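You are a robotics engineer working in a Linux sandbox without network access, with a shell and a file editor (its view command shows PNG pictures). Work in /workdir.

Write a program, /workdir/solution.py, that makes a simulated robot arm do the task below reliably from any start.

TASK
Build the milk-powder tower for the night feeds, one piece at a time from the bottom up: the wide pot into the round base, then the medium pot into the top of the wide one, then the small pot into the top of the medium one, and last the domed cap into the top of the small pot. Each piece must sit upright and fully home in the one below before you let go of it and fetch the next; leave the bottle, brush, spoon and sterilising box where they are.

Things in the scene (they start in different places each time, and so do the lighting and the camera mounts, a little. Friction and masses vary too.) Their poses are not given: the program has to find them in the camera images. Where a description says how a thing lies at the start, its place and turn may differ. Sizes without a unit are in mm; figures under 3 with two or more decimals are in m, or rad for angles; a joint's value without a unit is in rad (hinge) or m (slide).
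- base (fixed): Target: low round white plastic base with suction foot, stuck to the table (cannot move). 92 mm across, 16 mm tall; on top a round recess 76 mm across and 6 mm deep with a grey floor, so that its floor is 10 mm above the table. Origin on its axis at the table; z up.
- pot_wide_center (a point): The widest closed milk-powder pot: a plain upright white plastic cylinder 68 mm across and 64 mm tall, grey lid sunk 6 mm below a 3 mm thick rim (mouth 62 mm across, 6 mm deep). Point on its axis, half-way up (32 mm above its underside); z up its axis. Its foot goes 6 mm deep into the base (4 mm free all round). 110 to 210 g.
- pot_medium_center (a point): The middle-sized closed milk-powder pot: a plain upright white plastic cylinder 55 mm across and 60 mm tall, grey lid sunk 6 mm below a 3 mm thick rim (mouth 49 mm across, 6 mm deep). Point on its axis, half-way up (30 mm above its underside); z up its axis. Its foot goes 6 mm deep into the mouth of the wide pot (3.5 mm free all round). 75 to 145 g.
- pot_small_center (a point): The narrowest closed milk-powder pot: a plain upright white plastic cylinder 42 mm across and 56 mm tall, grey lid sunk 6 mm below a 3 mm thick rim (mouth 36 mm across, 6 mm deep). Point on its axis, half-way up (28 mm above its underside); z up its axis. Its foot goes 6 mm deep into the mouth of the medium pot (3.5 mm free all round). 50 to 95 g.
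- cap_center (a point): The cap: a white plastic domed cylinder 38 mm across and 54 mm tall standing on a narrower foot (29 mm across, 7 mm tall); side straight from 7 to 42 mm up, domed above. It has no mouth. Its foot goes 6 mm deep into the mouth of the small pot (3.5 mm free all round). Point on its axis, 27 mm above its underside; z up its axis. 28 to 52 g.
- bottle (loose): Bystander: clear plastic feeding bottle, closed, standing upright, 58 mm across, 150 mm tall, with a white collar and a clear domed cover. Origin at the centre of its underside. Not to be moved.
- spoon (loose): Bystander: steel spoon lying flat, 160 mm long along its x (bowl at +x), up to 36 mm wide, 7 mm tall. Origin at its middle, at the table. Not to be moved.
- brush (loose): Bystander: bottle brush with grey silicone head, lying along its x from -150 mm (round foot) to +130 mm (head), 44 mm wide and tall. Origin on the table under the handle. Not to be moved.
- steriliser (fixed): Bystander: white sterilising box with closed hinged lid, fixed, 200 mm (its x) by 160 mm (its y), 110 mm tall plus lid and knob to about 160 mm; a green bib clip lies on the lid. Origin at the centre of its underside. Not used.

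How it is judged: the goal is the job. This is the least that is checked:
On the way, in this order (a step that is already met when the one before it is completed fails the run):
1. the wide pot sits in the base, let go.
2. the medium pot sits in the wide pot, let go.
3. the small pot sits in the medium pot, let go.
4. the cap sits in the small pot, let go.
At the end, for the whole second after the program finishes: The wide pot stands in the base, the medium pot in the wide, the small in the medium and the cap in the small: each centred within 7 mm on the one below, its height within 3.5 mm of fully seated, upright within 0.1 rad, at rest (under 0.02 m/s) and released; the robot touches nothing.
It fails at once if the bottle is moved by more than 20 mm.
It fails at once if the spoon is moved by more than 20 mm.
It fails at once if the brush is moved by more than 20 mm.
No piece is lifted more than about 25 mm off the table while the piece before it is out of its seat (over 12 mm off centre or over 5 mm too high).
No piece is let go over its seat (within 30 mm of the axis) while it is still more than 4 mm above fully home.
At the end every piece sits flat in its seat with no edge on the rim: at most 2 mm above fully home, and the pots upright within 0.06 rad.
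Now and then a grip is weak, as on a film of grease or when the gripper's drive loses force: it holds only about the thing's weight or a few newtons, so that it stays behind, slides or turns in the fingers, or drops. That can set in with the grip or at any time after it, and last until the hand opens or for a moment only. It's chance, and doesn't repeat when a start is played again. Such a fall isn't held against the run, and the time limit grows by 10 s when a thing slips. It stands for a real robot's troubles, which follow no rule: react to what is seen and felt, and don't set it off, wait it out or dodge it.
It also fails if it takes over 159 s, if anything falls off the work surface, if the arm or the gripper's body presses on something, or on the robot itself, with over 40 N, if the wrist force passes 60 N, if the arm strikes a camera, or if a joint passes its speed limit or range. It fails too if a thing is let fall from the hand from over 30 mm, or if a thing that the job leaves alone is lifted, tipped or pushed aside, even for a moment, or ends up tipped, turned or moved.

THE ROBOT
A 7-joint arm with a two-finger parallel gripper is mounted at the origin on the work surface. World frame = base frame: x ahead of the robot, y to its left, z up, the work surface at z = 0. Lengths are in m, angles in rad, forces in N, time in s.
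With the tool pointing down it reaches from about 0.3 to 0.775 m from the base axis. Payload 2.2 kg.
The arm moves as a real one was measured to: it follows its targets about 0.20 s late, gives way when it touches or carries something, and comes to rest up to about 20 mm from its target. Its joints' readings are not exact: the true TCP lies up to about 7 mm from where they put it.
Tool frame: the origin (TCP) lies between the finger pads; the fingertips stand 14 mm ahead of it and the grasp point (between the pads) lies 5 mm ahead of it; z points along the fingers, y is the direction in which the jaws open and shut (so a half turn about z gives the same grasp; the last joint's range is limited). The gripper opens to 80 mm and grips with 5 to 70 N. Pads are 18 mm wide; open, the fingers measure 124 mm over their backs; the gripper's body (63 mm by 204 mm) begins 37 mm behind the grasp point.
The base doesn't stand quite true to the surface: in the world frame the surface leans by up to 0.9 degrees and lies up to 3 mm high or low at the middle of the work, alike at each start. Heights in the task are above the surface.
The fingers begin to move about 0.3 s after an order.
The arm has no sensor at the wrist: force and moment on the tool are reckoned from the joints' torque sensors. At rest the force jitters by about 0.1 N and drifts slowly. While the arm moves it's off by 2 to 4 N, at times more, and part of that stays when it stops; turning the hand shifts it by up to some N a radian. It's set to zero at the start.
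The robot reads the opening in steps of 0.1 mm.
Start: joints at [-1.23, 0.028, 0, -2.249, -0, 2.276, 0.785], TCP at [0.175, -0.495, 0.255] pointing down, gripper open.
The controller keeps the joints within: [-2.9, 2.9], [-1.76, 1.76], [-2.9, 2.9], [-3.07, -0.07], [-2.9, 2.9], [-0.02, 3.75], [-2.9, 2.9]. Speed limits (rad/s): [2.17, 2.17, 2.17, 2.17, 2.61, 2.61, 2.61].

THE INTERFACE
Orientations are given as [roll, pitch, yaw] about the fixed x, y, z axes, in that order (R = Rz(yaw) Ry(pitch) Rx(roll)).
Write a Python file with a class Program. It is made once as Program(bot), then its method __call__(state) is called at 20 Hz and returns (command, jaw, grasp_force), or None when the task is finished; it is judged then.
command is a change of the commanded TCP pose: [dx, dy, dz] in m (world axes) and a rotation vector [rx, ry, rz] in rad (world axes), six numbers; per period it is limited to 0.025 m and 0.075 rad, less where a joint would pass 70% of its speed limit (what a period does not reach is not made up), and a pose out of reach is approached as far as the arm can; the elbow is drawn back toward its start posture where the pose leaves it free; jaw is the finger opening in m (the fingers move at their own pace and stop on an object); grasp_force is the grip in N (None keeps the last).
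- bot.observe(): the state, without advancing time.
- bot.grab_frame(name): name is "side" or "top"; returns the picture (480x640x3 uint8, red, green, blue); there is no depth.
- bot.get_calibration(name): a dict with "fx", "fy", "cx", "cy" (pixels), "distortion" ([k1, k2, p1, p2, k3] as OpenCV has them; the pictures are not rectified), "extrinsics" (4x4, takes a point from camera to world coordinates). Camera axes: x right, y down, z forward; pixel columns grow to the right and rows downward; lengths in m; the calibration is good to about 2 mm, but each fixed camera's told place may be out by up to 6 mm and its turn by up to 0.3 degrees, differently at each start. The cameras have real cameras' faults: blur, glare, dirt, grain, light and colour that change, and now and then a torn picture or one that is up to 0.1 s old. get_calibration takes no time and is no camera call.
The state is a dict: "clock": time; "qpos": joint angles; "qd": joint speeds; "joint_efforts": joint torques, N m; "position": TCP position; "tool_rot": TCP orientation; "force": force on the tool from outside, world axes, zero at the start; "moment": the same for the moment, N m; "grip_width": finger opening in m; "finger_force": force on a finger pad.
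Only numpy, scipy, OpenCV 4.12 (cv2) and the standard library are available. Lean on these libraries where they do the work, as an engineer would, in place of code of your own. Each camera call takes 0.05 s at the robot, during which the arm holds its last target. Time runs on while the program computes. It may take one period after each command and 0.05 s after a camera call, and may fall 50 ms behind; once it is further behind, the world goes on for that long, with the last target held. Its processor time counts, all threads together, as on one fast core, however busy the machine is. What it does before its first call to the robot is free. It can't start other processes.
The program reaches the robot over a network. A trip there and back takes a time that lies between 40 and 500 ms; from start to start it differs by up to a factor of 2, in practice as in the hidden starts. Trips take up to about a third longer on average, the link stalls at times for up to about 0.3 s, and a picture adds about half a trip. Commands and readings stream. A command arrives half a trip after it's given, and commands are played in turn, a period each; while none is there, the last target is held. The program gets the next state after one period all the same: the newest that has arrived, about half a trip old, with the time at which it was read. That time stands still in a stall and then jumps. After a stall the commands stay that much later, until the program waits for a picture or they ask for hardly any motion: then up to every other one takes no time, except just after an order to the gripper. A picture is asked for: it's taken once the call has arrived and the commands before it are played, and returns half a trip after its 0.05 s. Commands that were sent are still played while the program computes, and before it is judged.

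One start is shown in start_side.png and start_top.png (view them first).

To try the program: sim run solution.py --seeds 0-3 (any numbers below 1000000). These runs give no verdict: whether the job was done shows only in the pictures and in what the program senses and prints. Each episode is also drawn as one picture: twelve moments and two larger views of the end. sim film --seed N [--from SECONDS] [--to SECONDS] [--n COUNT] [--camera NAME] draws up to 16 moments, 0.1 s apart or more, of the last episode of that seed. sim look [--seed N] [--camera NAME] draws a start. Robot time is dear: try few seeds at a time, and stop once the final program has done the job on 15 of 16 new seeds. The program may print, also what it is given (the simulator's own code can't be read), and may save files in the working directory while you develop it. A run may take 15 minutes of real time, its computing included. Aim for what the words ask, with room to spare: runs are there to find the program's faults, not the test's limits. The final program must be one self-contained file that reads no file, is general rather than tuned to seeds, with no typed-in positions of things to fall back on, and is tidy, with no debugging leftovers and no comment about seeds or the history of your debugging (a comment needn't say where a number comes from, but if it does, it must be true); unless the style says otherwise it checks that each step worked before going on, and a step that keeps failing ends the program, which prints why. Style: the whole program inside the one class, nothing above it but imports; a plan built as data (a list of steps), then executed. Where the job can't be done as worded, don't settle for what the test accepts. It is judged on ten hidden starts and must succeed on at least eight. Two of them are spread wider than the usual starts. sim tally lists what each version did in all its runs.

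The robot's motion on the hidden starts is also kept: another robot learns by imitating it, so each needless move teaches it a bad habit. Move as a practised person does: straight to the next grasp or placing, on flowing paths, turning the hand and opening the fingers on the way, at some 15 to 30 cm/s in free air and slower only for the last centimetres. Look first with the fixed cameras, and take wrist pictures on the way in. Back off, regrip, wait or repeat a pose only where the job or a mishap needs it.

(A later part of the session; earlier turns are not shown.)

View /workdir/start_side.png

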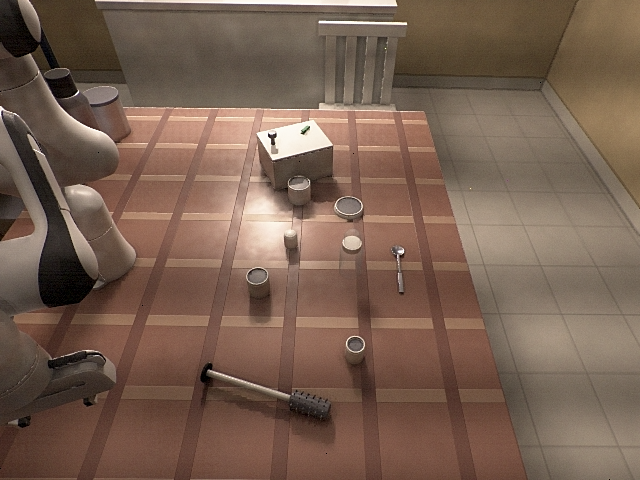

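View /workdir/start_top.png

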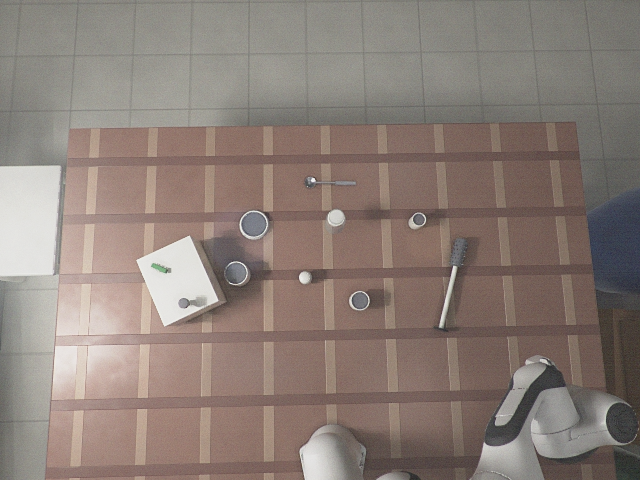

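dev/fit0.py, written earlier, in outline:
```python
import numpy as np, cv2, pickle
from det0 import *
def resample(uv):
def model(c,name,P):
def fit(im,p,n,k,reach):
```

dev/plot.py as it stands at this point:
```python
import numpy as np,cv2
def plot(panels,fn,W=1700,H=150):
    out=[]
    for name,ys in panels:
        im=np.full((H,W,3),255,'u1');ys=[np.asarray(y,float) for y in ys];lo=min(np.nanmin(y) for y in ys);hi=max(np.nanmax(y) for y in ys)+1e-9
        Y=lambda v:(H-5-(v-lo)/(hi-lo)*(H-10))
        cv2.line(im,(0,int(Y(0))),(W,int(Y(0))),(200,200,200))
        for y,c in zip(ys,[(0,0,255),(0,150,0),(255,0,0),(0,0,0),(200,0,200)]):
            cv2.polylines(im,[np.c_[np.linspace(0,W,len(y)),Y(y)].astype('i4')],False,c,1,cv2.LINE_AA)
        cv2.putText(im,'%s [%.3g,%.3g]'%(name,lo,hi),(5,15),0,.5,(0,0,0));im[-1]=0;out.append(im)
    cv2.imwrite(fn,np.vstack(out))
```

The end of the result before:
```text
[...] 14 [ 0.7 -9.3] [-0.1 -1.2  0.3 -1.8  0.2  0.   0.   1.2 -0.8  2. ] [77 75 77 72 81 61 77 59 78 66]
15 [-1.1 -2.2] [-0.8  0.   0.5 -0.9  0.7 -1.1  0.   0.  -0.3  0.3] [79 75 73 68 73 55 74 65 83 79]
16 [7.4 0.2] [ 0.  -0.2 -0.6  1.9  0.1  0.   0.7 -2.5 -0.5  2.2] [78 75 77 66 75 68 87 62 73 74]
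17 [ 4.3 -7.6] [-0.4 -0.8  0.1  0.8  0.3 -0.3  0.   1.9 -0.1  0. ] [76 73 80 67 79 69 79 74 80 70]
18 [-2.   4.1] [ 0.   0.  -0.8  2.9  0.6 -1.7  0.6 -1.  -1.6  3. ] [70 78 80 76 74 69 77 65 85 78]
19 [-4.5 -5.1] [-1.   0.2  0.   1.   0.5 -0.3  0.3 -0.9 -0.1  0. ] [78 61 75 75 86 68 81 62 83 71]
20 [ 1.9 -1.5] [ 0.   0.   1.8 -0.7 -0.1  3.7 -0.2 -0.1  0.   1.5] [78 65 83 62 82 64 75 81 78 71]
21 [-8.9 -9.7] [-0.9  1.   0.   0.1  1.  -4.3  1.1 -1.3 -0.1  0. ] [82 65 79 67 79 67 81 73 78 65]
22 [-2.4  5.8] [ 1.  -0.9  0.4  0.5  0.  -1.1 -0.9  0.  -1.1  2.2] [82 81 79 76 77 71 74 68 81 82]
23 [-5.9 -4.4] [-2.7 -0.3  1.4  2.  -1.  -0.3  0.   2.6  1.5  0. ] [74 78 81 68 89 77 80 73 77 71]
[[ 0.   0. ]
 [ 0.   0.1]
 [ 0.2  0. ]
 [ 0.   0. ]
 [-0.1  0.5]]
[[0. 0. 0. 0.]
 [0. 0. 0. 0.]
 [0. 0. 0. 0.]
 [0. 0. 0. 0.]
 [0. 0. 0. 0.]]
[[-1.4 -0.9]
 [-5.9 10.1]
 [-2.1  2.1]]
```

```bash
cd /workdir/dev; cat > disc.py <<'E'
from fit0 import *
from scipy.spatial.transform import Rotation as Ro
d=pickle.load(open('probe.pkl','rb'));c=cam(d['cal']['top']);out=[]
np.set_printoptions(precision=2,suppress=True,linewidth=200)
for _,im,st in d['pics']:
    R=Ro.from_euler('xyz',st['tool_rot']).as_matrix();best=[]
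    for r in np.arange(.030,.042,.0005):
        p,n=resample(proj(c,st['position']+(C*r+[0,0,-.28])@R.T));sh,q=fit(im,p,n,np.zeros(len(p),bool),8);best.append((q,r,sh,p))
    q,r,sh,p=max(best,key=lambda b:b[0]);print(st['position'],q,r,sh,(np.array([b[0] for b in best])*100).astype(int))
    u=p.mean(0).round().astype(int);z=cv2.resize(im[u[1]-30:u[1]+30,u[0]-30:u[0]+30,::-1],None,fx=7,fy=7,interpolation=cv2.INTER_CUBIC)
    for v in (p+sh)[::3]: cv2.circle(z,tuple(((v-u+30.5)*7).astype(int)),1,(0,0,255),-1)
    out.append(z)
cv2.imwrite('z.png',np.vstack([np.hstack(out[:4]),np.hstack(out[4:])]))
E
python3 disc.py
```

View /workdir/dev/z.png

```text
[0.51 0.05 0.24] 0.69714725 0.0325 [-3.18  3.27] [46 50 54 61 67 69 64 64 62 59 54 50 46 43 42 42 41 39 37 34 32 31 30 29 28]
[0.51 0.05 0.1 ] 0.72897935 0.032 [-2.7   2.82] [48 53 59 67 72 72 67 67 65 61 56 51 46 43 40 39 39 39 38 35 33 32 30 30 29]
[0.52 0.05 0.11] 0.7235823 0.0335 [-3.25  2.01] [48 52 59 67 70 70 69 72 69 61 54 50 46 43 40 39 37 36 36 35 34 33 32 32 31]
[0.52 0.05 0.11] 0.7212306 0.0335 [-3.18  1.99] [48 51 58 66 71 70 69 72 68 61 54 49 44 42 41 39 38 38 39 38 36 35 34 33 33]
[0.52 0.05 0.11] 0.7287407 0.0325 [-2.83  2.76] [47 51 59 65 72 72 68 70 65 57 49 46 44 43 41 40 39 40 41 41 40 38 36 34 34]
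[ 0.68 -0.05  0.1 ] 0.71154904 0.031 [-2.88  3.26] [63 68 71 70 67 65 62 56 53 49 46 44 42 41 40 40 39 39 38 37 36 35 34 33 32]
[ 0.68 -0.05  0.19] 0.68546295 0.0315 [-3.4   3.26] [65 67 67 68 67 63 57 51 47 45 43 41 38 37 37 37 36 35 34 33 32 30 29 28 28]
[0.42 0.2  0.19] 0.710996 0.0335 [-3.26  2.33] [46 48 54 62 66 66 68 71 66 57 50 46 44 42 41 39 37 36 36 36 36 37 37 36 35]
```

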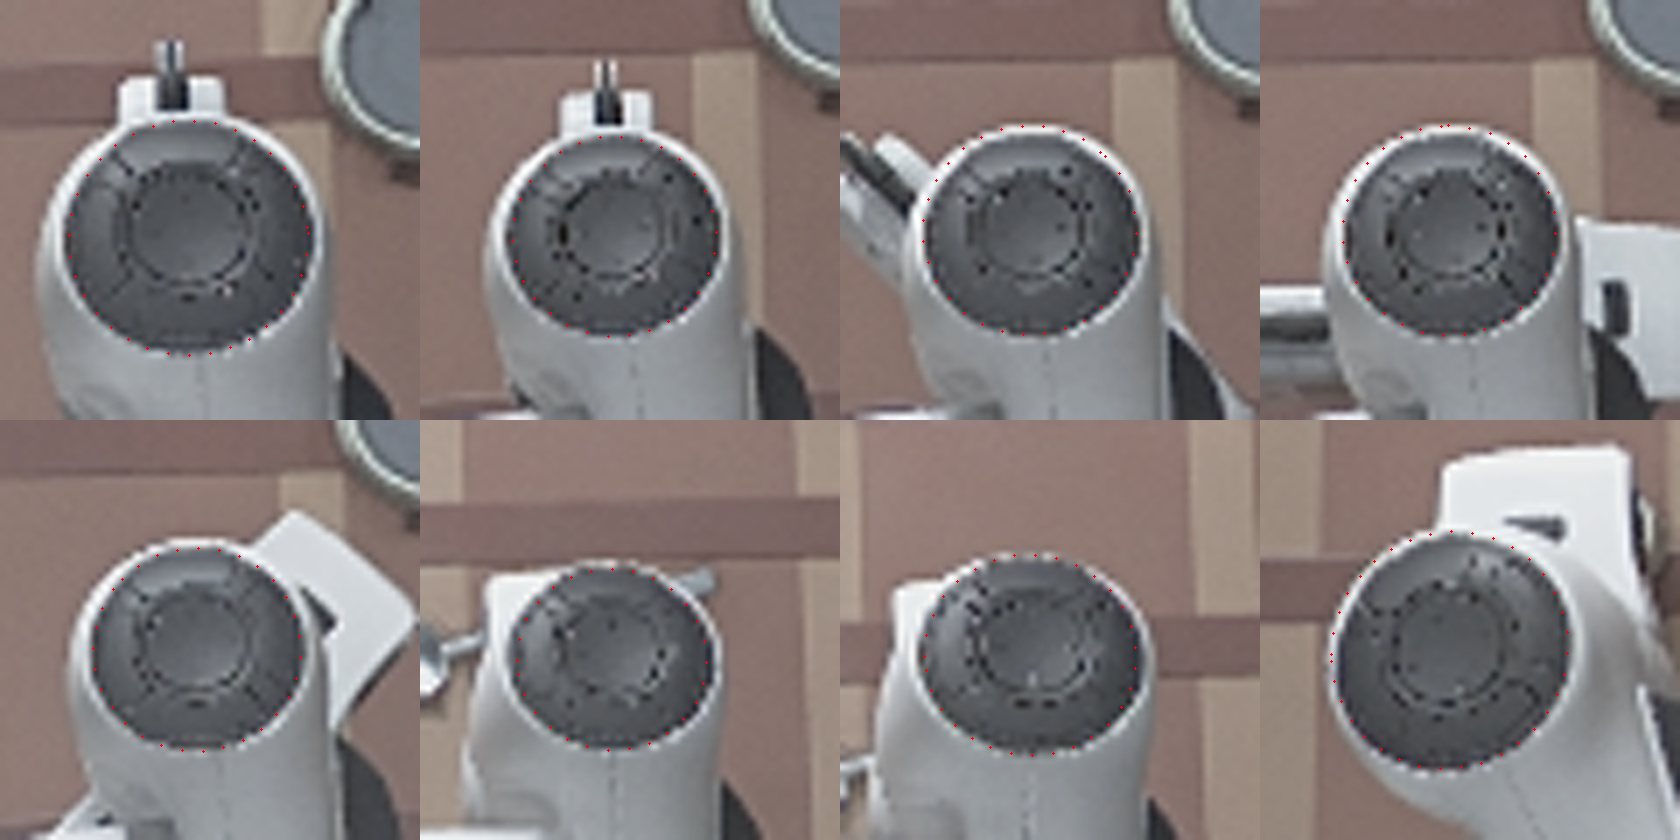

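```bash
cd /workdir; cat > solution.py <<'E'
import cv2
import numpy as np
from scipy import ndimage
from scipy.spatial import ConvexHull
from scipy.spatial.transform import Rotation


class Program:
    """Builds the milk-powder tower.

    Things are found in the fixed cameras by fitting their known outlines. One Kalman filter
    holds their places, the place of the piece in the hand and the errors of cameras and joints.
    A hand pose is the vector [x, y, z, lean about x, lean about y, yaw].
    """

    class Mishap(Exception):
        """A step did not work; the message says why."""

    DT = 0.05
    TRIES = 4

    # profile: (radius, height) up the outside; rim: (radius, height) of the middle of the rim;
    # grip: height of the TCP above the underside; play: room round the foot in its seat.
    SHAPES = {
        "base": dict(profile=[(.046, 0), (.046, .008), (.042, .016)], rim=(.040, .016)),
        "wide": dict(profile=[(.034, 0), (.034, .064)], rim=(.0325, .064), grip=.047, play=.004),
        "medium": dict(profile=[(.0275, 0), (.0275, .060)], rim=(.026, .060), grip=.044, play=.0035),
        "small": dict(profile=[(.021, 0), (.021, .056)], rim=(.0195, .056), grip=.041, play=.0035),
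        "cap": dict(profile=[(.0145, 0), (.019, .007), (.019, .042), (.0165, .048), (.011, .052), (.001, .054)],
                    rim=None, grip=.036, play=.0035),
    }
    SEAT_DEPTH = 0.006
    CIRCLE = np.array([[np.cos(a), np.sin(a), 0] for a in np.arange(48) * np.pi / 24])

    LINKS = [(0, .333, 0), (0, 0, -1), (0, .316, 1), (.0825, 0, 1), (-.0825, .384, -1), (0, 0, 1), (.088, 0, 1)]
    OPEN = 0.080
    GRIP_FORCE = 35.0
    COVER_RADIUS, COVER_HEIGHT, COVER_INWARD = 0.032, 0.280, 0.0
    SURFACE = np.array([0.0, 0.0, 0.0])
    MIDDLE = np.array([0.55, 0.0])

    # Layout of the filter's state.
    CAMERA = {"top": slice(0, 6), "side": slice(6, 12)}
    JOINTS, HELD, PLANE = slice(12, 19), slice(19, 22), slice(22, 25)
    PLACE = {name: slice(25 + 2 * i, 27 + 2 * i) for i, name in enumerate(SHAPES)}
    SIZE = 35

    def __init__(self, bot):
        self.bot = bot
        self.plan = [
            (self._survey, ()),
            (self._pick, ("wide", "base")), (self._place, ("wide", "base")),
            (self._pick, ("medium", "wide")), (self._place, ("medium", "wide")),
            (self._pick, ("small", "medium")), (self._place, ("small", "medium")),
            (self._pick, ("cap", "small")), (self._place, ("cap", "small")),
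            (self._withdraw, ("cap", "small")),
        ]
        self.cameras = {name: self._camera(bot.get_calibration(name)) for name in self.CAMERA}
        self.x = np.zeros(self.SIZE)
        self.x[self.PLANE] = self.SURFACE
        self.cov = np.diag(np.r_[([.0027] * 3 + [.0022] * 3) * 2, [.003] * 7, [.01] * 3,
                                 [.002, .008, .008], [.01] * 10] ** 2)
        self.level = dict.fromkeys(self.SHAPES, 0.0)
        self.bystanders = np.zeros((0, 4))
        self.held = None
        self.jaw = self.OPEN
        self.state = self.goal = None
        self.routine = self._execute()

    def __call__(self, state):
        self.fresh = self.state is None or state["clock"] > self.state["clock"]
        self.state = state
        if self.goal is None:
            self._start_servo()
        return next(self.routine, None)

    # ------------------------------------------------------------------ the plan

    def _execute(self):
        for step, arguments in self.plan:
            try:
                yield from step(*arguments)
            except self.Mishap as mishap:
                print("Stopped:", mishap)
                return

    def _survey(self):
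        top, side = self._picture("top"), self._picture("side")
        self._find_bystanders(top)
        for name in self.SHAPES:
            if not self._find(name, top):
                raise self.Mishap(f"cannot find the {name}")
        for name in self.SHAPES:
            self._sight_standing(name, side)
        yield from ()

    def _pick(self, piece, seat):
        shape = self.SHAPES[piece]
        self.jaw = self.OPEN
        place_yaw = self._choose_yaw(self._home(seat)[0] + [0, 0, shape["grip"]], piece, [self.goal[5]], True)
        yaw = self._choose_yaw(self._standing(piece)[0] + [0, 0, shape["grip"]], piece, [self.goal[5], place_yaw], False)

        def pose(height):
            return self._upright(self._standing(piece)[0], height, yaw)

        above = self._height(piece) + .028
        if piece == "wide":
            yield from self._travel(pose(above))
            yield from self._settle(.003)
            self._sight_cover(self._picture("top"))
            yield from self._follow([pose(above - .008), pose(shape["grip"])], [.03, .06])
        else:
            yield from self._travel(pose(shape["grip"]))
        yield from self._settle(.002)
        self.jaw = 0.0
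        yield self._servo(self.goal)
        top = self._picture("top")
        self._sight_cover(top)
        if seat != "base":
            self._sight_standing(seat, top)
        for _ in range(40):
            yield self._servo(self.goal, learn=False)
            if self.state["finger_force"] > .6 * self.GRIP_FORCE:
                break
        if abs(self.state["grip_width"] - 2 * self._radius(piece)) > .004:
            raise self.Mishap(f"the fingers missed the {piece}")
        self._take_in_hand(piece)
        side = self._picture("side")
        if seat != "base":
            self._sight_standing(seat, side)

    def _place(self, piece, seat):
        yaw = self._choose_yaw(self._home(seat)[0] + [0, 0, self.SHAPES[piece]["grip"]], piece, [self.goal[5]], True)

        def pose(height):
            hand = self._upright(self._home(seat)[0], height, yaw)
            hand[:3] -= self._rotation(hand).apply(self.x[self.HELD])
            return hand

        yield from self._travel(pose(.024))
        yield from self._settle(.003)
        side = self._picture("side")
        self._sight_standing(seat, side)
        self._sight_held(side)
        self._sight_cover(self._picture("top"))
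        yield from self._follow([pose(.011)], [.03])
        yield from self._settle(.001)
        yield from self._lower()
        gap = self._in_hand()[0] - self._home(seat)[0]
        self.note("touch", piece, gap * 1e3)
        self._picture("side")
        if gap[2] > .0035:
            raise self.Mishap(f"the {piece} is on the rim")
        self._leave_in_seat(piece, seat)
        self.jaw = self.OPEN
        for _ in range(40):
            yield self._servo(self.goal, learn=False)
            if self.state["grip_width"] > min(2 * self._radius(piece) + .016, self.OPEN - .002):
                break

    def _withdraw(self, piece, seat):
        yield from self._follow([self.goal + [0, 0, .09, 0, 0, 0]], [.15])
        yield from self._settle(.01)
        self._sight_standing(piece, self._picture("side"))

    def note(self, *a):
        pass

    # ------------------------------------------------------------------ shapes and poses

    def _radius(self, name):
        return max(r for r, _ in self.SHAPES[name]["profile"])

    def _height(self, name):
        return self.SHAPES[name]["profile"][-1][1]

    def _solid(self, name, point, rotation):
        """Points on the outside of a piece whose underside is centred on point."""
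        return point + rotation.apply(np.vstack([self.CIRCLE * r + [0, 0, z] for r, z in self.SHAPES[name]["profile"]]))

    def _lean(self):
        """Rotation vector that takes the vertical to the normal of the work surface."""
        _, along_x, along_y = self.x[self.PLANE]
        return np.array([along_y, -along_x, 0])

    def _upright(self, point, height, yaw):
        """Hand pose square to the surface, height above point."""
        lean = self._lean()
        return np.r_[point + Rotation.from_rotvec(lean).apply([0, 0, height]), lean[:2], yaw]

    @staticmethod
    def _rotation(pose):
        return Rotation.from_rotvec([pose[3], pose[4], 0]) * Rotation.from_euler("xz", [np.pi, pose[5]])

    def _jacobian(self):
        frame, origins, axes = np.eye(4), [], []
        for (a, d, twist), angle in zip(self.LINKS, self.state["qpos"]):
            c, s, flat = np.cos(angle), np.sin(angle), 1 - abs(twist)
            frame = frame @ [[c, -s, 0, a], [s * flat, c * flat, -twist, -twist * d],
                             [s * twist, c * twist, flat, flat * d], [0, 0, 0, 1]]
            origins.append(frame[:3, 3])
            axes.append(frame[:3, 2])
        return np.vstack([np.cross(axes, self.state["position"] - np.array(origins)).T, np.transpose(axes)])

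    def _hand(self):
        """Position and rotation of the TCP, corrected for the estimated joint offsets."""
        error = self._jacobian() @ self.x[self.JOINTS]
        return (self.state["position"] + error[:3],
                Rotation.from_rotvec(error[3:]) * Rotation.from_euler("xyz", self.state["tool_rot"]))

    def _pose(self):
        position, rotation = self._hand()
        axis = np.cross([0, 0, -1], rotation.apply([0, 0, 1]))
        lean = axis / np.sinc(np.arcsin(np.linalg.norm(axis)) / np.pi)
        ahead = (Rotation.from_rotvec(-lean) * rotation).apply([1, 0, 0])
        yaw = np.arctan2(ahead[1], ahead[0])
        if self.goal is not None:
            yaw += 2 * np.pi * np.round((self.goal[5] - yaw) / (2 * np.pi))
        return np.r_[position, lean[:2], yaw]

    # ------------------------------------------------------------------ the filter
    # A located point is a pair: its estimate and the derivative of that by the filter's state.

    def _standing(self, name):
        """Centre of the underside of a thing that stands on the table or in the tower."""
        place = self.x[self.PLACE[name]]
        slope = np.zeros((3, self.SIZE))
        slope[:2, self.PLACE[name]] = np.eye(2)
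        slope[2, self.PLANE] = np.r_[1, place - self.MIDDLE]
        return np.r_[place, slope[2] @ self.x + self.level[name]], slope

    def _home(self, seat):
        """Centre of the floor of a seat."""
        point, slope = self._standing(seat)
        return self._upright(point, self._height(seat) - self.SEAT_DEPTH, 0)[:3], slope

    def _on_hand(self, local):
        position, rotation = self._hand()
        arm, jacobian = rotation.apply(local), self._jacobian()
        slope = np.zeros((3, self.SIZE))
        slope[:, self.JOINTS] = jacobian[:3] + np.cross(jacobian[3:].T, arm).T
        return position + arm, slope

    def _in_hand(self):
        """Centre of the underside of the held piece."""
        point, slope = self._on_hand(self.x[self.HELD])
        slope[:, self.HELD] = self._hand()[1].as_matrix()
        return point, slope

    def _forget(self, part, value, sigma):
        self.x[part] = value
        self.cov[part, :] = self.cov[:, part] = 0
        self.cov[part, part] = np.diag(np.square(sigma))

    def _update(self, slope, residual, noise):
        before = self._pose()
        gain = self.cov @ slope.T @ np.linalg.inv(slope @ self.cov @ slope.T + noise)
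        self.x += gain @ residual
        self.cov -= gain @ slope @ self.cov
        self.cov = (self.cov + self.cov.T) / 2
        # The hand has not moved, only the estimate of where it is.
        jump = self._pose() - before
        self.goal = self.goal + jump
        self.offset += jump

    def _tie(self, first, second, directions, sigma):
        """Tell the filter that two located points coincide along the given directions."""
        directions = np.atleast_2d(directions)
        self._update(directions @ (first[1] - second[1]), directions @ (second[0] - first[0]),
                     np.eye(len(directions)) * sigma ** 2)

    def _take_in_hand(self, piece):
        """The jaws centre the piece between them; across them and in height it stays where it stood."""
        self._forget(self.HELD, [0, 0, self.SHAPES[piece]["grip"]], [.02, .0003, .02])
        self._tie(self._in_hand(), self._standing(piece), [self._hand()[1].apply([1, 0, 0]), [0, 0, 1]], .0005)
        self.held = piece

    def _leave_in_seat(self, piece, seat):
        self._tie(self._in_hand(), self._home(seat), [0, 0, 1], .0008)
        self.level[piece] = self.level[seat] + self._height(seat) - self.SEAT_DEPTH
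        self._forget(self.PLACE[piece], self._in_hand()[0][:2], [.02, .02])
        self._tie(self._standing(piece), self._in_hand(), np.eye(3)[:2], .001)
        self.held = None

    # ------------------------------------------------------------------ seeing

    @staticmethod
    def _camera(calibration):
        c = calibration
        mount = np.array(c["extrinsics"], float)
        view = np.linalg.inv(mount)
        return dict(matrix=np.array([[c["fx"], 0, c["cx"]], [0, c["fy"], c["cy"]], [0, 0, 1.]]),
                    distortion=np.array(c["distortion"], float), view=view[:3], eye=mount[:3, 3],
                    turn=cv2.Rodrigues(view[:3, :3])[0])

    def _picture(self, name):
        image = self.bot.grab_frame(name)
        self.state = self.bot.observe()
        return name, image

    def _project(self, name, points):
        camera, error = self.cameras[name], self.x[self.CAMERA[name]]
        points = np.atleast_2d(points)
        points = points + error[:3] + np.cross(error[3:], points - camera["eye"])
        return cv2.projectPoints(points, camera["turn"], camera["view"][:, 3].copy(),
                                 camera["matrix"], camera["distortion"])[0][:, 0]

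    def _plan_view(self, picture, height, cell):
        """Log colours of the level plane at this height, and the place of its first cell (columns run along x)."""
        name, image = picture
        camera, corner = self.cameras[name], np.array([.2, -.66])
        to_camera = camera["view"] @ [[cell, 0, corner[0]], [0, cell, corner[1]], [0, 0, height], [0, 0, 1]]
        maps = cv2.initUndistortRectifyMap(camera["matrix"], camera["distortion"], np.linalg.inv(to_camera), np.eye(3),
                                           (int(.66 / cell), int(1.32 / cell)), cv2.CV_32FC1)
        view = cv2.remap(image, *maps, cv2.INTER_LINEAR, borderMode=cv2.BORDER_REPLICATE)
        return cv2.log(view.astype(np.float32) + 10), corner

    def _round_things(self, picture, radius, mouth, height, count):
        """Best places for a white disc or ring at this height."""
        cell = .002
        view, corner = self._plan_view(picture, height, cell)
        half = int((radius + .007) / cell)
        distance = np.hypot(*np.mgrid[-half:half + 1, -half:half + 1]) * cell
        template = np.clip((radius - distance) / .003 + .5, 0, 1)
        if mouth:
            template -= .8 * np.clip((mouth - distance) / .003 + .5, 0, 1)
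        match = cv2.matchTemplate(view[..., 1] + view[..., 2], template.astype(np.float32), cv2.TM_CCOEFF_NORMED)
        peaks = np.argwhere(match == cv2.dilate(match, np.ones((15, 15))))
        peaks = peaks[np.argsort(-match[tuple(peaks.T)])[:count]]
        return [(match[tuple(peak)], corner + (peak[::-1] + half) * cell) for peak in peaks]

    def _long_thing(self, picture, length, width, height):
        """Centre and axes of the best match for a pale rectangle at this height."""
        cell, border = .005, .018
        view, corner = self._plan_view(picture, height, cell)
        pale = 2 * view[..., 2] - 1.5 * view[..., 0]
        pale -= cv2.blur(pale, (61, 61))
        half = int((np.hypot(length, width) / 2 + border) / cell)
        grid = np.mgrid[-half:half + 1, -half:half + 1][::-1] * cell
        best = (-np.inf,)
        for angle in np.radians(np.arange(0, 180, 6)):
            axes = np.array([[np.cos(angle), np.sin(angle)], [-np.sin(angle), np.cos(angle)]])
            along, across = np.abs(np.tensordot(axes, grid, 1))
            outside = np.maximum(along - length / 2, across - width / 2)
            inner, outer = (outside <= 0) & (outside > -border), (outside > 0) & (outside < border)
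            kernel = inner / inner.sum() - outer / outer.sum()
            _, score, _, at = cv2.minMaxLoc(cv2.filter2D(pale, -1, kernel))
            if score > best[0]:
                best = score, corner + np.array(at) * cell, axes
        return best[1:]

    def _find_bystanders(self, top):
        """Cover the bottle, the box and the brush with upright discs (x, y, radius, top)."""
        discs = [[*self._round_things(top, .024, 0, .118, 1)[0][1], .032, .152]]
        centre, axes = self._long_thing(top, .2, .16, .12)
        discs += [[*(centre + [a, b] @ axes), .022, .16]
                  for a in np.linspace(-.085, .085, 8) for b in np.linspace(-.065, .065, 6)]
        centre, axes = self._long_thing(top, .28, .022, .022)
        discs += [[*(centre + a * axes[0]), .024, .045] for a in np.linspace(-.14, .14, 15)]
        self.bystanders = np.array(discs)

    def _find(self, name, top):
        """Search the whole table for an upright thing."""
        rim = self.SHAPES[name]["rim"]
        disc = (rim[0] + .0015, rim[0] - .0015, rim[1]) if rim else (self._radius(name), 0, .042)
        others = self._obstacles(name)
        for score, place in self._round_things(top, *disc, 8):
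            if np.min(np.linalg.norm(others[:, :2] - place, axis=1) - others[:, 2]) < .012:
                continue
            self.level[name] = 0.0
            self._forget(self.PLACE[name], place, [.01, .01])
            if self._sight_standing(name, top):
                return True
        return False

    @staticmethod
    def _contour(pixels):
        """Points a pixel apart round the convex hull of the pixels, and the outward normals."""
        hull = cv2.convexHull(pixels.astype(np.float32))[:, 0].astype(float)
        hull = np.vstack([hull, hull[:1]])
        run = np.r_[0, np.cumsum(np.linalg.norm(np.diff(hull, axis=0), axis=1))]
        even = np.linspace(0, run[-1], int(run[-1]), endpoint=False)
        points = np.column_stack([np.interp(even, run, column) for column in hull.T])
        normals = (np.roll(points, -1, 0) - np.roll(points, 1, 0))[:, ::-1] * [1, -1]
        return points, normals / np.linalg.norm(normals, axis=1, keepdims=True)

    def _edges(self, camera, name, point, rotation):
        """Expected edges of a piece: pixels, normals and kinds (0 outline, 1 bright rim)."""
        points, normals = self._contour(self._project(camera, self._solid(name, point, rotation)))
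        if not self.SHAPES[name]["rim"]:
            return points, normals, np.zeros(len(points), int)
        radius, height = self.SHAPES[name]["rim"]
        ring, across = self._contour(self._project(camera, point + rotation.apply(self.CIRCLE * radius + [0, 0, height])))
        apart = np.linalg.norm(points[:, None] - ring, axis=2).min(1) > 2
        return (np.vstack([points[apart], ring]), np.vstack([normals[apart], across]),
                np.repeat([0, 1], [apart.sum(), len(ring)]))

    def _unhidden(self, camera, edges, name, point):
        """The edges that neither the arm nor a nearer thing covers."""
        position, rotation = self._hand()
        cube = np.array(np.meshgrid([-1, 1], [-1, 1], [-1, 1])).reshape(3, -1).T
        half = self.state["grip_width"] / 2
        boxes = [([0, 0, -.09], [.0315, .102, .058]), ([0, 0, -.22], [.05, .05, .075]),
                 ([0, half + .010, -.009], [.011, .011, .023]), ([0, -half - .010, -.009], [.011, .011, .023])]
        solids = [position + rotation.apply(centre + cube * size) for centre, size in boxes]
        inward = -np.r_[position[:2], 0] / np.linalg.norm(position[:2])
        solids.append(np.vstack([position + inward * .088 + [0, 0, .21] + cube * [.06, .10, .06],
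                                 [0, 0, .45] + cube * .08]))
        eye = self.cameras[camera]["eye"]
        if self.held not in (None, name):
            solids.append(self._solid(self.held, self._in_hand()[0], rotation * Rotation.from_euler("x", np.pi)))
        solids += [self._solid(other, self._standing(other)[0], Rotation.identity()) for other in self.SHAPES
                   if other not in (name, self.held) and self.x[self.PLACE[other]].any()]
        solids.append(np.vstack([np.r_[self.bystanders[0, :2], z] + self.CIRCLE * .026 for z in (.105, .122)]))
        visible = np.ones(len(edges[0]), bool)
        for index, solid in enumerate(solids):
            if index < 5 and name == self.held or np.linalg.norm(solid.mean(0) - eye) < np.linalg.norm(point - eye):
                sides = ConvexHull(self._project(camera, solid)).equations
                visible &= (edges[0] @ sides[:, :2].T + sides[:, 2]).max(1) > 1.2
        return tuple(part[visible] for part in edges)

    @staticmethod
    def _match(image, edges, spread):
        """Shift (pixels) that best lays the edges on the image, and the mean support there (0 to 1).

        spread is the covariance of the shift. Kind 2 is an edge that is dark inside.
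        """
        points, normals, kinds = edges
        step, reach = .25, min(3.5 * np.sqrt(np.linalg.eigvalsh(spread)[-1]) + 1, 10)
        middle = int((reach * 1.42 + 2) / step)
        along = (points[:, None] + normals[:, None] * step * np.arange(-middle, middle + 1)[:, None]).astype(np.float32)
        colour = np.log(cv2.remap(image, along, None, cv2.INTER_CUBIC).astype(np.float32) + 15)
        light, red = colour @ [.3, .5, .2], colour[..., 0] - colour[..., 2]
        rise, redder, bend = (ndimage.gaussian_filter1d(values, 2., axis=1, order=order)
                              for values, order in ((light, 1), (red, 1), (light, 2)))
        support = np.choose(kinds[:, None], [4 * np.hypot(rise, 2 * redder), -11 * bend, 4 * rise]).clip(0)
        support = ndimage.uniform_filter1d(support, 3, axis=0)
        support /= support.max(1, keepdims=True) + .08
        steps = np.arange(-int(reach / step), int(reach / step) + 1) * step
        shifts = np.array(np.meshgrid(steps, steps)).reshape(2, -1).T
        doubt = np.sum(shifts @ np.linalg.inv(spread + .1 * np.eye(2)) * shifts, axis=1)
        shifts, doubt = shifts[doubt < 16], doubt[doubt < 16]
        columns = (shifts @ normals.T / step + middle).astype(np.float32)
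        rows = np.tile(np.arange(len(points), dtype=np.float32), (len(shifts), 1))
        score = cv2.remap(support.astype(np.float32), columns, rows, cv2.INTER_LINEAR).mean(1)
        best = np.argmax(score - .008 * doubt)
        weight = (score - .9 * score[best]).clip(0) * (np.linalg.norm(shifts - shifts[best], axis=1) < 1) + 1e-12
        return weight @ shifts / weight.sum(), score[best]

    def _sight(self, picture, located, edges, sigma, label):
        """Measure a located point by the edges round it and update the filter; False if it is not seen."""
        camera, image = picture
        if len(edges[0]) < 14:
            self.note("hidden", label, camera)
            return False
        point, slope = located
        slope = slope.copy()
        slope[:, self.CAMERA[camera]] = np.hstack([np.eye(3), np.cross(np.eye(3), point - self.cameras[camera]["eye"]).T])
        nudged = self._project(camera, point + np.vstack([np.zeros(3), np.eye(3) * .001]))
        slope = (nudged[1:] - nudged[0]).T / .001 @ slope
        noise = sigma ** 2 * np.eye(2) + .5 * np.linalg.inv(edges[1].T @ edges[1] + .01 * np.eye(2))
        spread = slope @ self.cov @ slope.T + noise
        shift, support = self._match(image, edges, spread)
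        self.note("sight", label, camera, shift, np.sqrt(np.diag(spread)), support, edges, image)
        if support < .42:
            return False
        self._update(slope, shift, noise)
        return True

    def _sight_standing(self, name, picture):
        point, slope = self._standing(name)
        middle = point + [0, 0, .7 * self._height(name)]
        edges = self._edges(picture[0], name, point, Rotation.from_rotvec(self._lean()))
        return self._sight(picture, (middle, slope), self._unhidden(picture[0], edges, name, middle), .15, name)

    def _sight_held(self, picture):
        located = self._in_hand()
        edges = self._edges(picture[0], self.held, located[0], self._hand()[1] * Rotation.from_euler("x", np.pi))
        middle = located[0] + [0, 0, self._height(self.held) / 2]
        return self._sight(picture, located, self._unhidden(picture[0], edges, self.held, middle), .2, "held")

    def _sight_cover(self, top):
        """Measure the hand's place by the dark round cover on top of the wrist."""
        rotation = self._hand()[1]
        angle = np.pi / 4 - self.state["qpos"][6]
        outward = np.array([np.cos(angle), np.sin(angle), 0])
        located = self._on_hand([0, 0, -self.COVER_HEIGHT] - self.COVER_INWARD * outward)
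        points, normals = self._contour(self._project("top", located[0] + rotation.apply(self.CIRCLE * self.COVER_RADIUS)))
        away = np.diff(self._project("top", [located[0], located[0] + .01 * rotation.apply(outward)]), axis=0)[0]
        near = normals @ away < .6 * np.linalg.norm(away)
        return self._sight(top, located, (points[near], normals[near], np.full(near.sum(), 2)), .35, "cover")

    # ------------------------------------------------------------------ finding a way

    def _obstacles(self, *leave_out):
        """Upright discs (x, y, radius, top) for all that stands on the table."""
        things = [[*self.x[self.PLACE[name]], self._radius(name), self.level[name] + self._height(name)]
                  for name in self.SHAPES if name not in (*leave_out, self.held)]
        return np.vstack([self.bystanders, things])

    def _side_gaps(self, poses, discs):
        """For the gripper's body and its fingers: level distance to each disc, and the part's lowest point over the TCP."""
        offset = discs[:, :2] - poses[:, None, :2]
        cos, sin = np.cos(poses[:, 5:]), np.sin(poses[:, 5:])
        across = np.abs(offset[..., 0] * cos + offset[..., 1] * sin)
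        along = np.abs(offset[..., 0] * sin - offset[..., 1] * cos)
        parts = [(np.hypot((across - thick).clip(0), (along - long).clip(0)) - discs[:, 2], low)
                 for thick, long, low in ((.0315, .102, .032), (.046, .046, .10), (.012, .062, -.014))]
        if self.held:
            parts.append((np.hypot(across, along) - self._radius(self.held) - discs[:, 2], -self.x[self.HELD][2]))
        return parts

    def _choose_yaw(self, position, piece, near, in_view):
        """Yaw with room round the hand, little turning from those in near and, if asked, a clear side view."""
        yaws = np.arctan2(position[1], position[0]) + np.arange(-1.85, 3.3, .04)
        poses = np.column_stack([np.tile(np.r_[position, 0, 0], (len(yaws), 1)), yaws])
        discs = self._obstacles(piece)
        room = np.min([np.maximum(gap, position[2] + low - discs[:, 3] + .012).min(1)
                       for gap, low in self._side_gaps(poses, discs)[::2]], axis=0)
        cost = ((.028 - room).clip(0) / .008) ** 2 + sum(.3 * np.abs(yaws - yaw) for yaw in near)
        if in_view:
            sight = position - self.cameras["side"]["eye"]
            cost += 3 * np.sin(yaws - np.arctan2(sight[1], sight[0])) ** 2
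        self.note("yaw", piece, yaws[np.argmin(cost)], room[np.argmin(cost)])
        return yaws[np.argmin(cost)]

    def _travel(self, target):
        """Go straight to the target, arching just enough to clear what stands on the way."""
        share = np.linspace(0, 1, 41)
        poses = self.goal + share[:, None] * (target - self.goal)
        discs = self._obstacles()
        for gap, low in self._side_gaps(poses, discs):
            poses[:, 2] = np.maximum(poses[:, 2], np.where(gap < .03, discs[:, 3] - low + .035, 0).max(1))
        if self.held:
            poses[:, 2] = np.maximum(poses[:, 2], self.x[self.HELD][2] + .03)
        arch = ConvexHull(np.vstack([np.column_stack([share, poses[:, 2]]), [[0, -1], [1, -1]]])).vertices
        points = list(poses[np.sort(arch[arch < len(share)])])
        speeds = [.15] + [.28] * (len(points) - 1)
        if points[-1][2] > target[2] + .05:
            points.append(target + [0, 0, .05, 0, 0, 0])
            speeds.append(.18)
        yield from self._follow(points + [target], speeds + [.08])

    # ------------------------------------------------------------------ moving

    def _start_servo(self):
        self.goal = self._pose()
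        self.sent = self.goal.copy()
        self.offset = np.zeros(6)
        self.now = self.state["clock"]
        self.times, self.history = [self.now - 1], [self.goal.copy()]

    def _servo(self, goal, learn=True):
        """The command that takes the hand to goal, less the offset by which it is seen to miss its targets."""
        self.goal = goal
        self.now = max(self.now + self.DT, self.state["clock"] + self.DT)
        if learn and self.fresh:
            lagged = self.state["clock"] - np.array([.12, .19, .26, .37])
            past = np.array([np.interp(lagged, self.times, column) for column in np.transpose(self.history)])
            speed = np.abs(past[:, 0] - past[:, -1]) / .25
            calm = 1 / (1 + (speed / ([.03] * 3 + [.1] * 3)) ** 2 + (np.linalg.norm(speed[:3]) / .15) ** 2)
            self.offset += .2 * calm * (self._pose() - past.mean(1) - self.offset)
        target = goal - self.offset
        self.times, self.history = self.times[-40:] + [self.now], self.history[-40:] + [target]
        command = np.r_[target[:3] - self.sent[:3], (self._rotation(target) * self._rotation(self.sent).inv()).as_rotvec()]
        self.sent = target
        return command, self.jaw, self.GRIP_FORCE

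    def _follow(self, points, speeds):
        """Move through the poses at the given speeds, rounding the corners."""
        points = np.array([self.goal, *points])
        legs = np.diff(points, axis=0)
        spans = np.maximum(np.linalg.norm(legs[:, :3], axis=1) / speeds, np.linalg.norm(legs[:, 3:], axis=1) / 1.1)
        times = np.r_[0, np.cumsum(spans)]
        window = np.hanning(int(np.clip(times[-1] / self.DT, 5, 11)) | 1)
        margin = len(window) // 2
        ticks = np.arange(-margin + 2, np.ceil(times[-1] / self.DT) + margin) * self.DT
        path = np.column_stack([np.interp(ticks, times, column) for column in points.T])
        for pose in ndimage.convolve1d(path, window / window.sum(), axis=0, mode="nearest"):
            yield self._servo(pose)
            if self.held and self.state["grip_width"] < 2 * self._radius(self.held) - .006:
                raise self.Mishap(f"the {self.held} slipped out of the fingers")

    def _settle(self, tolerance):
        last = self.state["position"]
        for _ in range(40):
            yield self._servo(self.goal)
            error = self._pose() - self.goal
            if (self.fresh and np.linalg.norm(error[:2]) < tolerance and abs(error[2]) < .004
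                    and np.linalg.norm(self.state["position"] - last) < .0005):
                return
            last = self.state["position"]

    def _lower(self):
        """Lower the hand until what it holds is carried from below."""
        forces = []
        for _ in range(60):
            keep = self.offset[2]
            yield self._servo(self.goal - [0, 0, .02 * self.DT, 0, 0, 0])
            self.offset[2] = keep
            forces.append(self.state["force"][2])
            if len(forces) > 8 and np.mean(forces[-2:]) - np.mean(forces[3:8]) > 4:
                break
        for _ in range(6):
            yield self._servo(self.goal, learn=False)
E
cat > dev/wrap.py <<'E'

import pickle as _pk, time as _tm
_Base=Program
class Program(_Base):
    def __init__(s,bot):
        s.L=[];s.N=[];s.P=[];s.U=[]
        s.id=int(bot.get_calibration('top')['extrinsics'][0][3]*1e6)
        s.cal={n:bot.get_calibration(n) for n in('top','side')}
        super().__init__(bot)
    def note(s,*a):
        t=s.state['clock']
        s.N.append((t,len(s.P)-1)+a)
    def _picture(s,n):
        p=super()._picture(n);s.P.append((n,p[1],dict(s.state),s.x.copy(),s.cov.copy(),s.held,dict(s.level),s.bystanders));return p
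    def __call__(s,st):
        t=_tm.process_time()
        try: r=super().__call__(st)
        except Exception:
            import traceback;print(traceback.format_exc());r=None
        s.L.append(dict(st,goal=s.goal.copy(),sent=s.sent.copy(),offset=s.offset.copy(),pose=s._pose(),jaw=s.jaw,held=s.held,now=s.now,cpu=_tm.process_time()-t))
        if r is None:
            _pk.dump(dict(L=s.L,N=s.N,P=s.P,x=s.x,cov=s.cov,cal=s.cal),open('/workdir/dev/log/%d.pkl'%s.id,'wb'));print('LOG',s.id)
        return r
E
cat > dev/run.sh <<'E'
#!/bin/bash
cd /workdir; mkdir -p dev/log; cat solution.py dev/wrap.py ${2:-/dev/null} > dev/logged.py
sim run dev/logged.py --seeds $1 > dev/out.txt; grep -v -e LOG -e 'printed:' -e drawn dev/out.txt | sed 's/(forces smoothed[^)]*)//'
awk '/^seed [0-9]+:/{s=$2;sub(":","",s)} /LOG/{print $2,s}' dev/out.txt | while read a b; do mv dev/log/$a.pkl dev/log/s$b.pkl; done
E
chmod +x dev/run.sh
cat > dev/show.py <<'E'
import pickle,sys,numpy as np,cv2
from plot import plot
np.set_printoptions(precision=2,suppress=True,linewidth=200)
def tile(n):
    _,_,_,lab,cam,sh,sp,q,e,im=n;u=((e[0].max(0)+e[0].min(0))/2).round().astype(int)
    z=cv2.resize(cv2.getRectSubPix(im[...,::-1].copy(),(51,51),(float(u[0]),float(u[1]))),None,fx=5,fy=5,interpolation=cv2.INTER_CUBIC)
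    for v,k in zip((e[0]+sh)[::2],e[2][::2]): cv2.circle(z,tuple(((v-u+25.5)*5).astype(int)),1,[(0,0,255),(0,255,0),(0,0,255)][k],-1)
    cv2.putText(z,'%.1f %s %.2f'%(n[0],lab,q),(2,14),0,.5,(0,255,255));cv2.putText(z,'%.1f %.1f'%tuple(sh),(2,250),0,.5,(0,255,255));return z
def sheet(T,fn,w=7):
    T=T+[T[0]*0]*(-len(T)%w);cv2.imwrite(fn,np.vstack([np.hstack(T[i:i+w]) for i in range(0,len(T),w)]))
if __name__=='__main__':
    d=pickle.load(open(f'log/s{sys.argv[1]}.pkl','rb'));T=[]
    for n in d['N']:
        if n[2]=='sight': print('%.2f'%n[0],*n[3:7],'%.2f'%n[7],len(n[8][0]));T.append(tile(n))
        else: print('%.2f'%n[0],*n[2:])
    print(d['x'][:25]*1e3);sheet(T,'z.png')
    L=d['L']
    if len(sys.argv)>2: L=[l for l in L if float(sys.argv[2])<=l['clock']<=float(sys.argv[3])]
    g=lambda k:np.array([l[k] for l in L]);e=g('pose')-g('goal')
    print('cpu',np.sort(g('cpu'))[-8:],np.median(g('cpu')))
    plot([('z',[g('goal')[:,2],g('pose')[:,2]]),('speed',[np.linalg.norm(np.gradient(g('pose')[:,:3],axis=0),axis=1)*20]),('err',np.clip(e[:,:3],-.01,.01).T),('offset',g('offset')[:,:3].T),('lean',e[:,3:5].T),('F',g('force').T),('jaw',[g('grip_width'),g('jaw'),g('finger_force')/1e3]),('t',[g('clock')%5])],'p.png')
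E
dev/run.sh 1; cd dev; python3 show.py 1
```

```text
seed 1: ran (15.15 s, 0.28 s of it while the program computed)
  peaks : {'wrist_N': 3.99, 'joint_speed': 0.45}
    Stopped: the wide is on the rim
1 run
0.26 base top [-0.16 -0.14] [3.53 3.45] 0.73 124
0.26 wide top [-0.27  0.36] [3.65 3.63] 0.75 89
0.26 medium top [0.05 0.23] [3.63 3.59] 0.74 80
0.26 small top [0.08 0.07] [3.6  3.58] 0.67 59
0.26 cap top [0.09 0.97] [3.66 3.72] 0.67 45
0.26 base side [3.25 3.42] [1.89 1.8 ] 0.57 144
0.26 wide side [0.03 0.18] [0.45 0.53] 0.77 122
0.26 medium side [-0.06  0.54] [0.45 0.6 ] 0.75 117
0.26 small side [0.17 0.13] [0.39 0.41] 0.76 73
0.26 cap side [-0.19 -0.26] [0.38 0.38] 0.75 53
0.26 yaw wide -1.6845106550876605 0.03747382619251692
0.26 yaw wide -1.6833001406228125 0.0737257684007585
4.33 cover top [-1.08  1.4 ] [1.42 1.07] 0.62 63
6.13 cover top [-0.5   0.45] [0.51 0.52] 0.62 59
6.62 yaw wide -1.68646911317734 0.03803708893828367
10.28 base side [-0.28 -0.04] [0.24 0.24] 0.70 110
10.28 held side [-1.16  0.22] [0.7  0.43] 0.58 67
10.42 cover top [-0.17 -0.01] [0.52 0.49] 0.67 57
13.67 touch wide [ 1.03 -0.12  4.73]
[-2.37  2.69 -0.87  1.94  2.66  0.76  0.44 -1.54 -1.97 -1.32  0.09 -1.09  1.35  3.03  1.1  -3.06 -0.52 -2.01  0.    1.02  0.08 44.49 -1.76  2.13  2.65]
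cpu [0.   0.   0.   0.   0.01 0.01 0.02 0.31] 0.0
```

View /workdir/dev/z.png

View /workdir/dev/p.png

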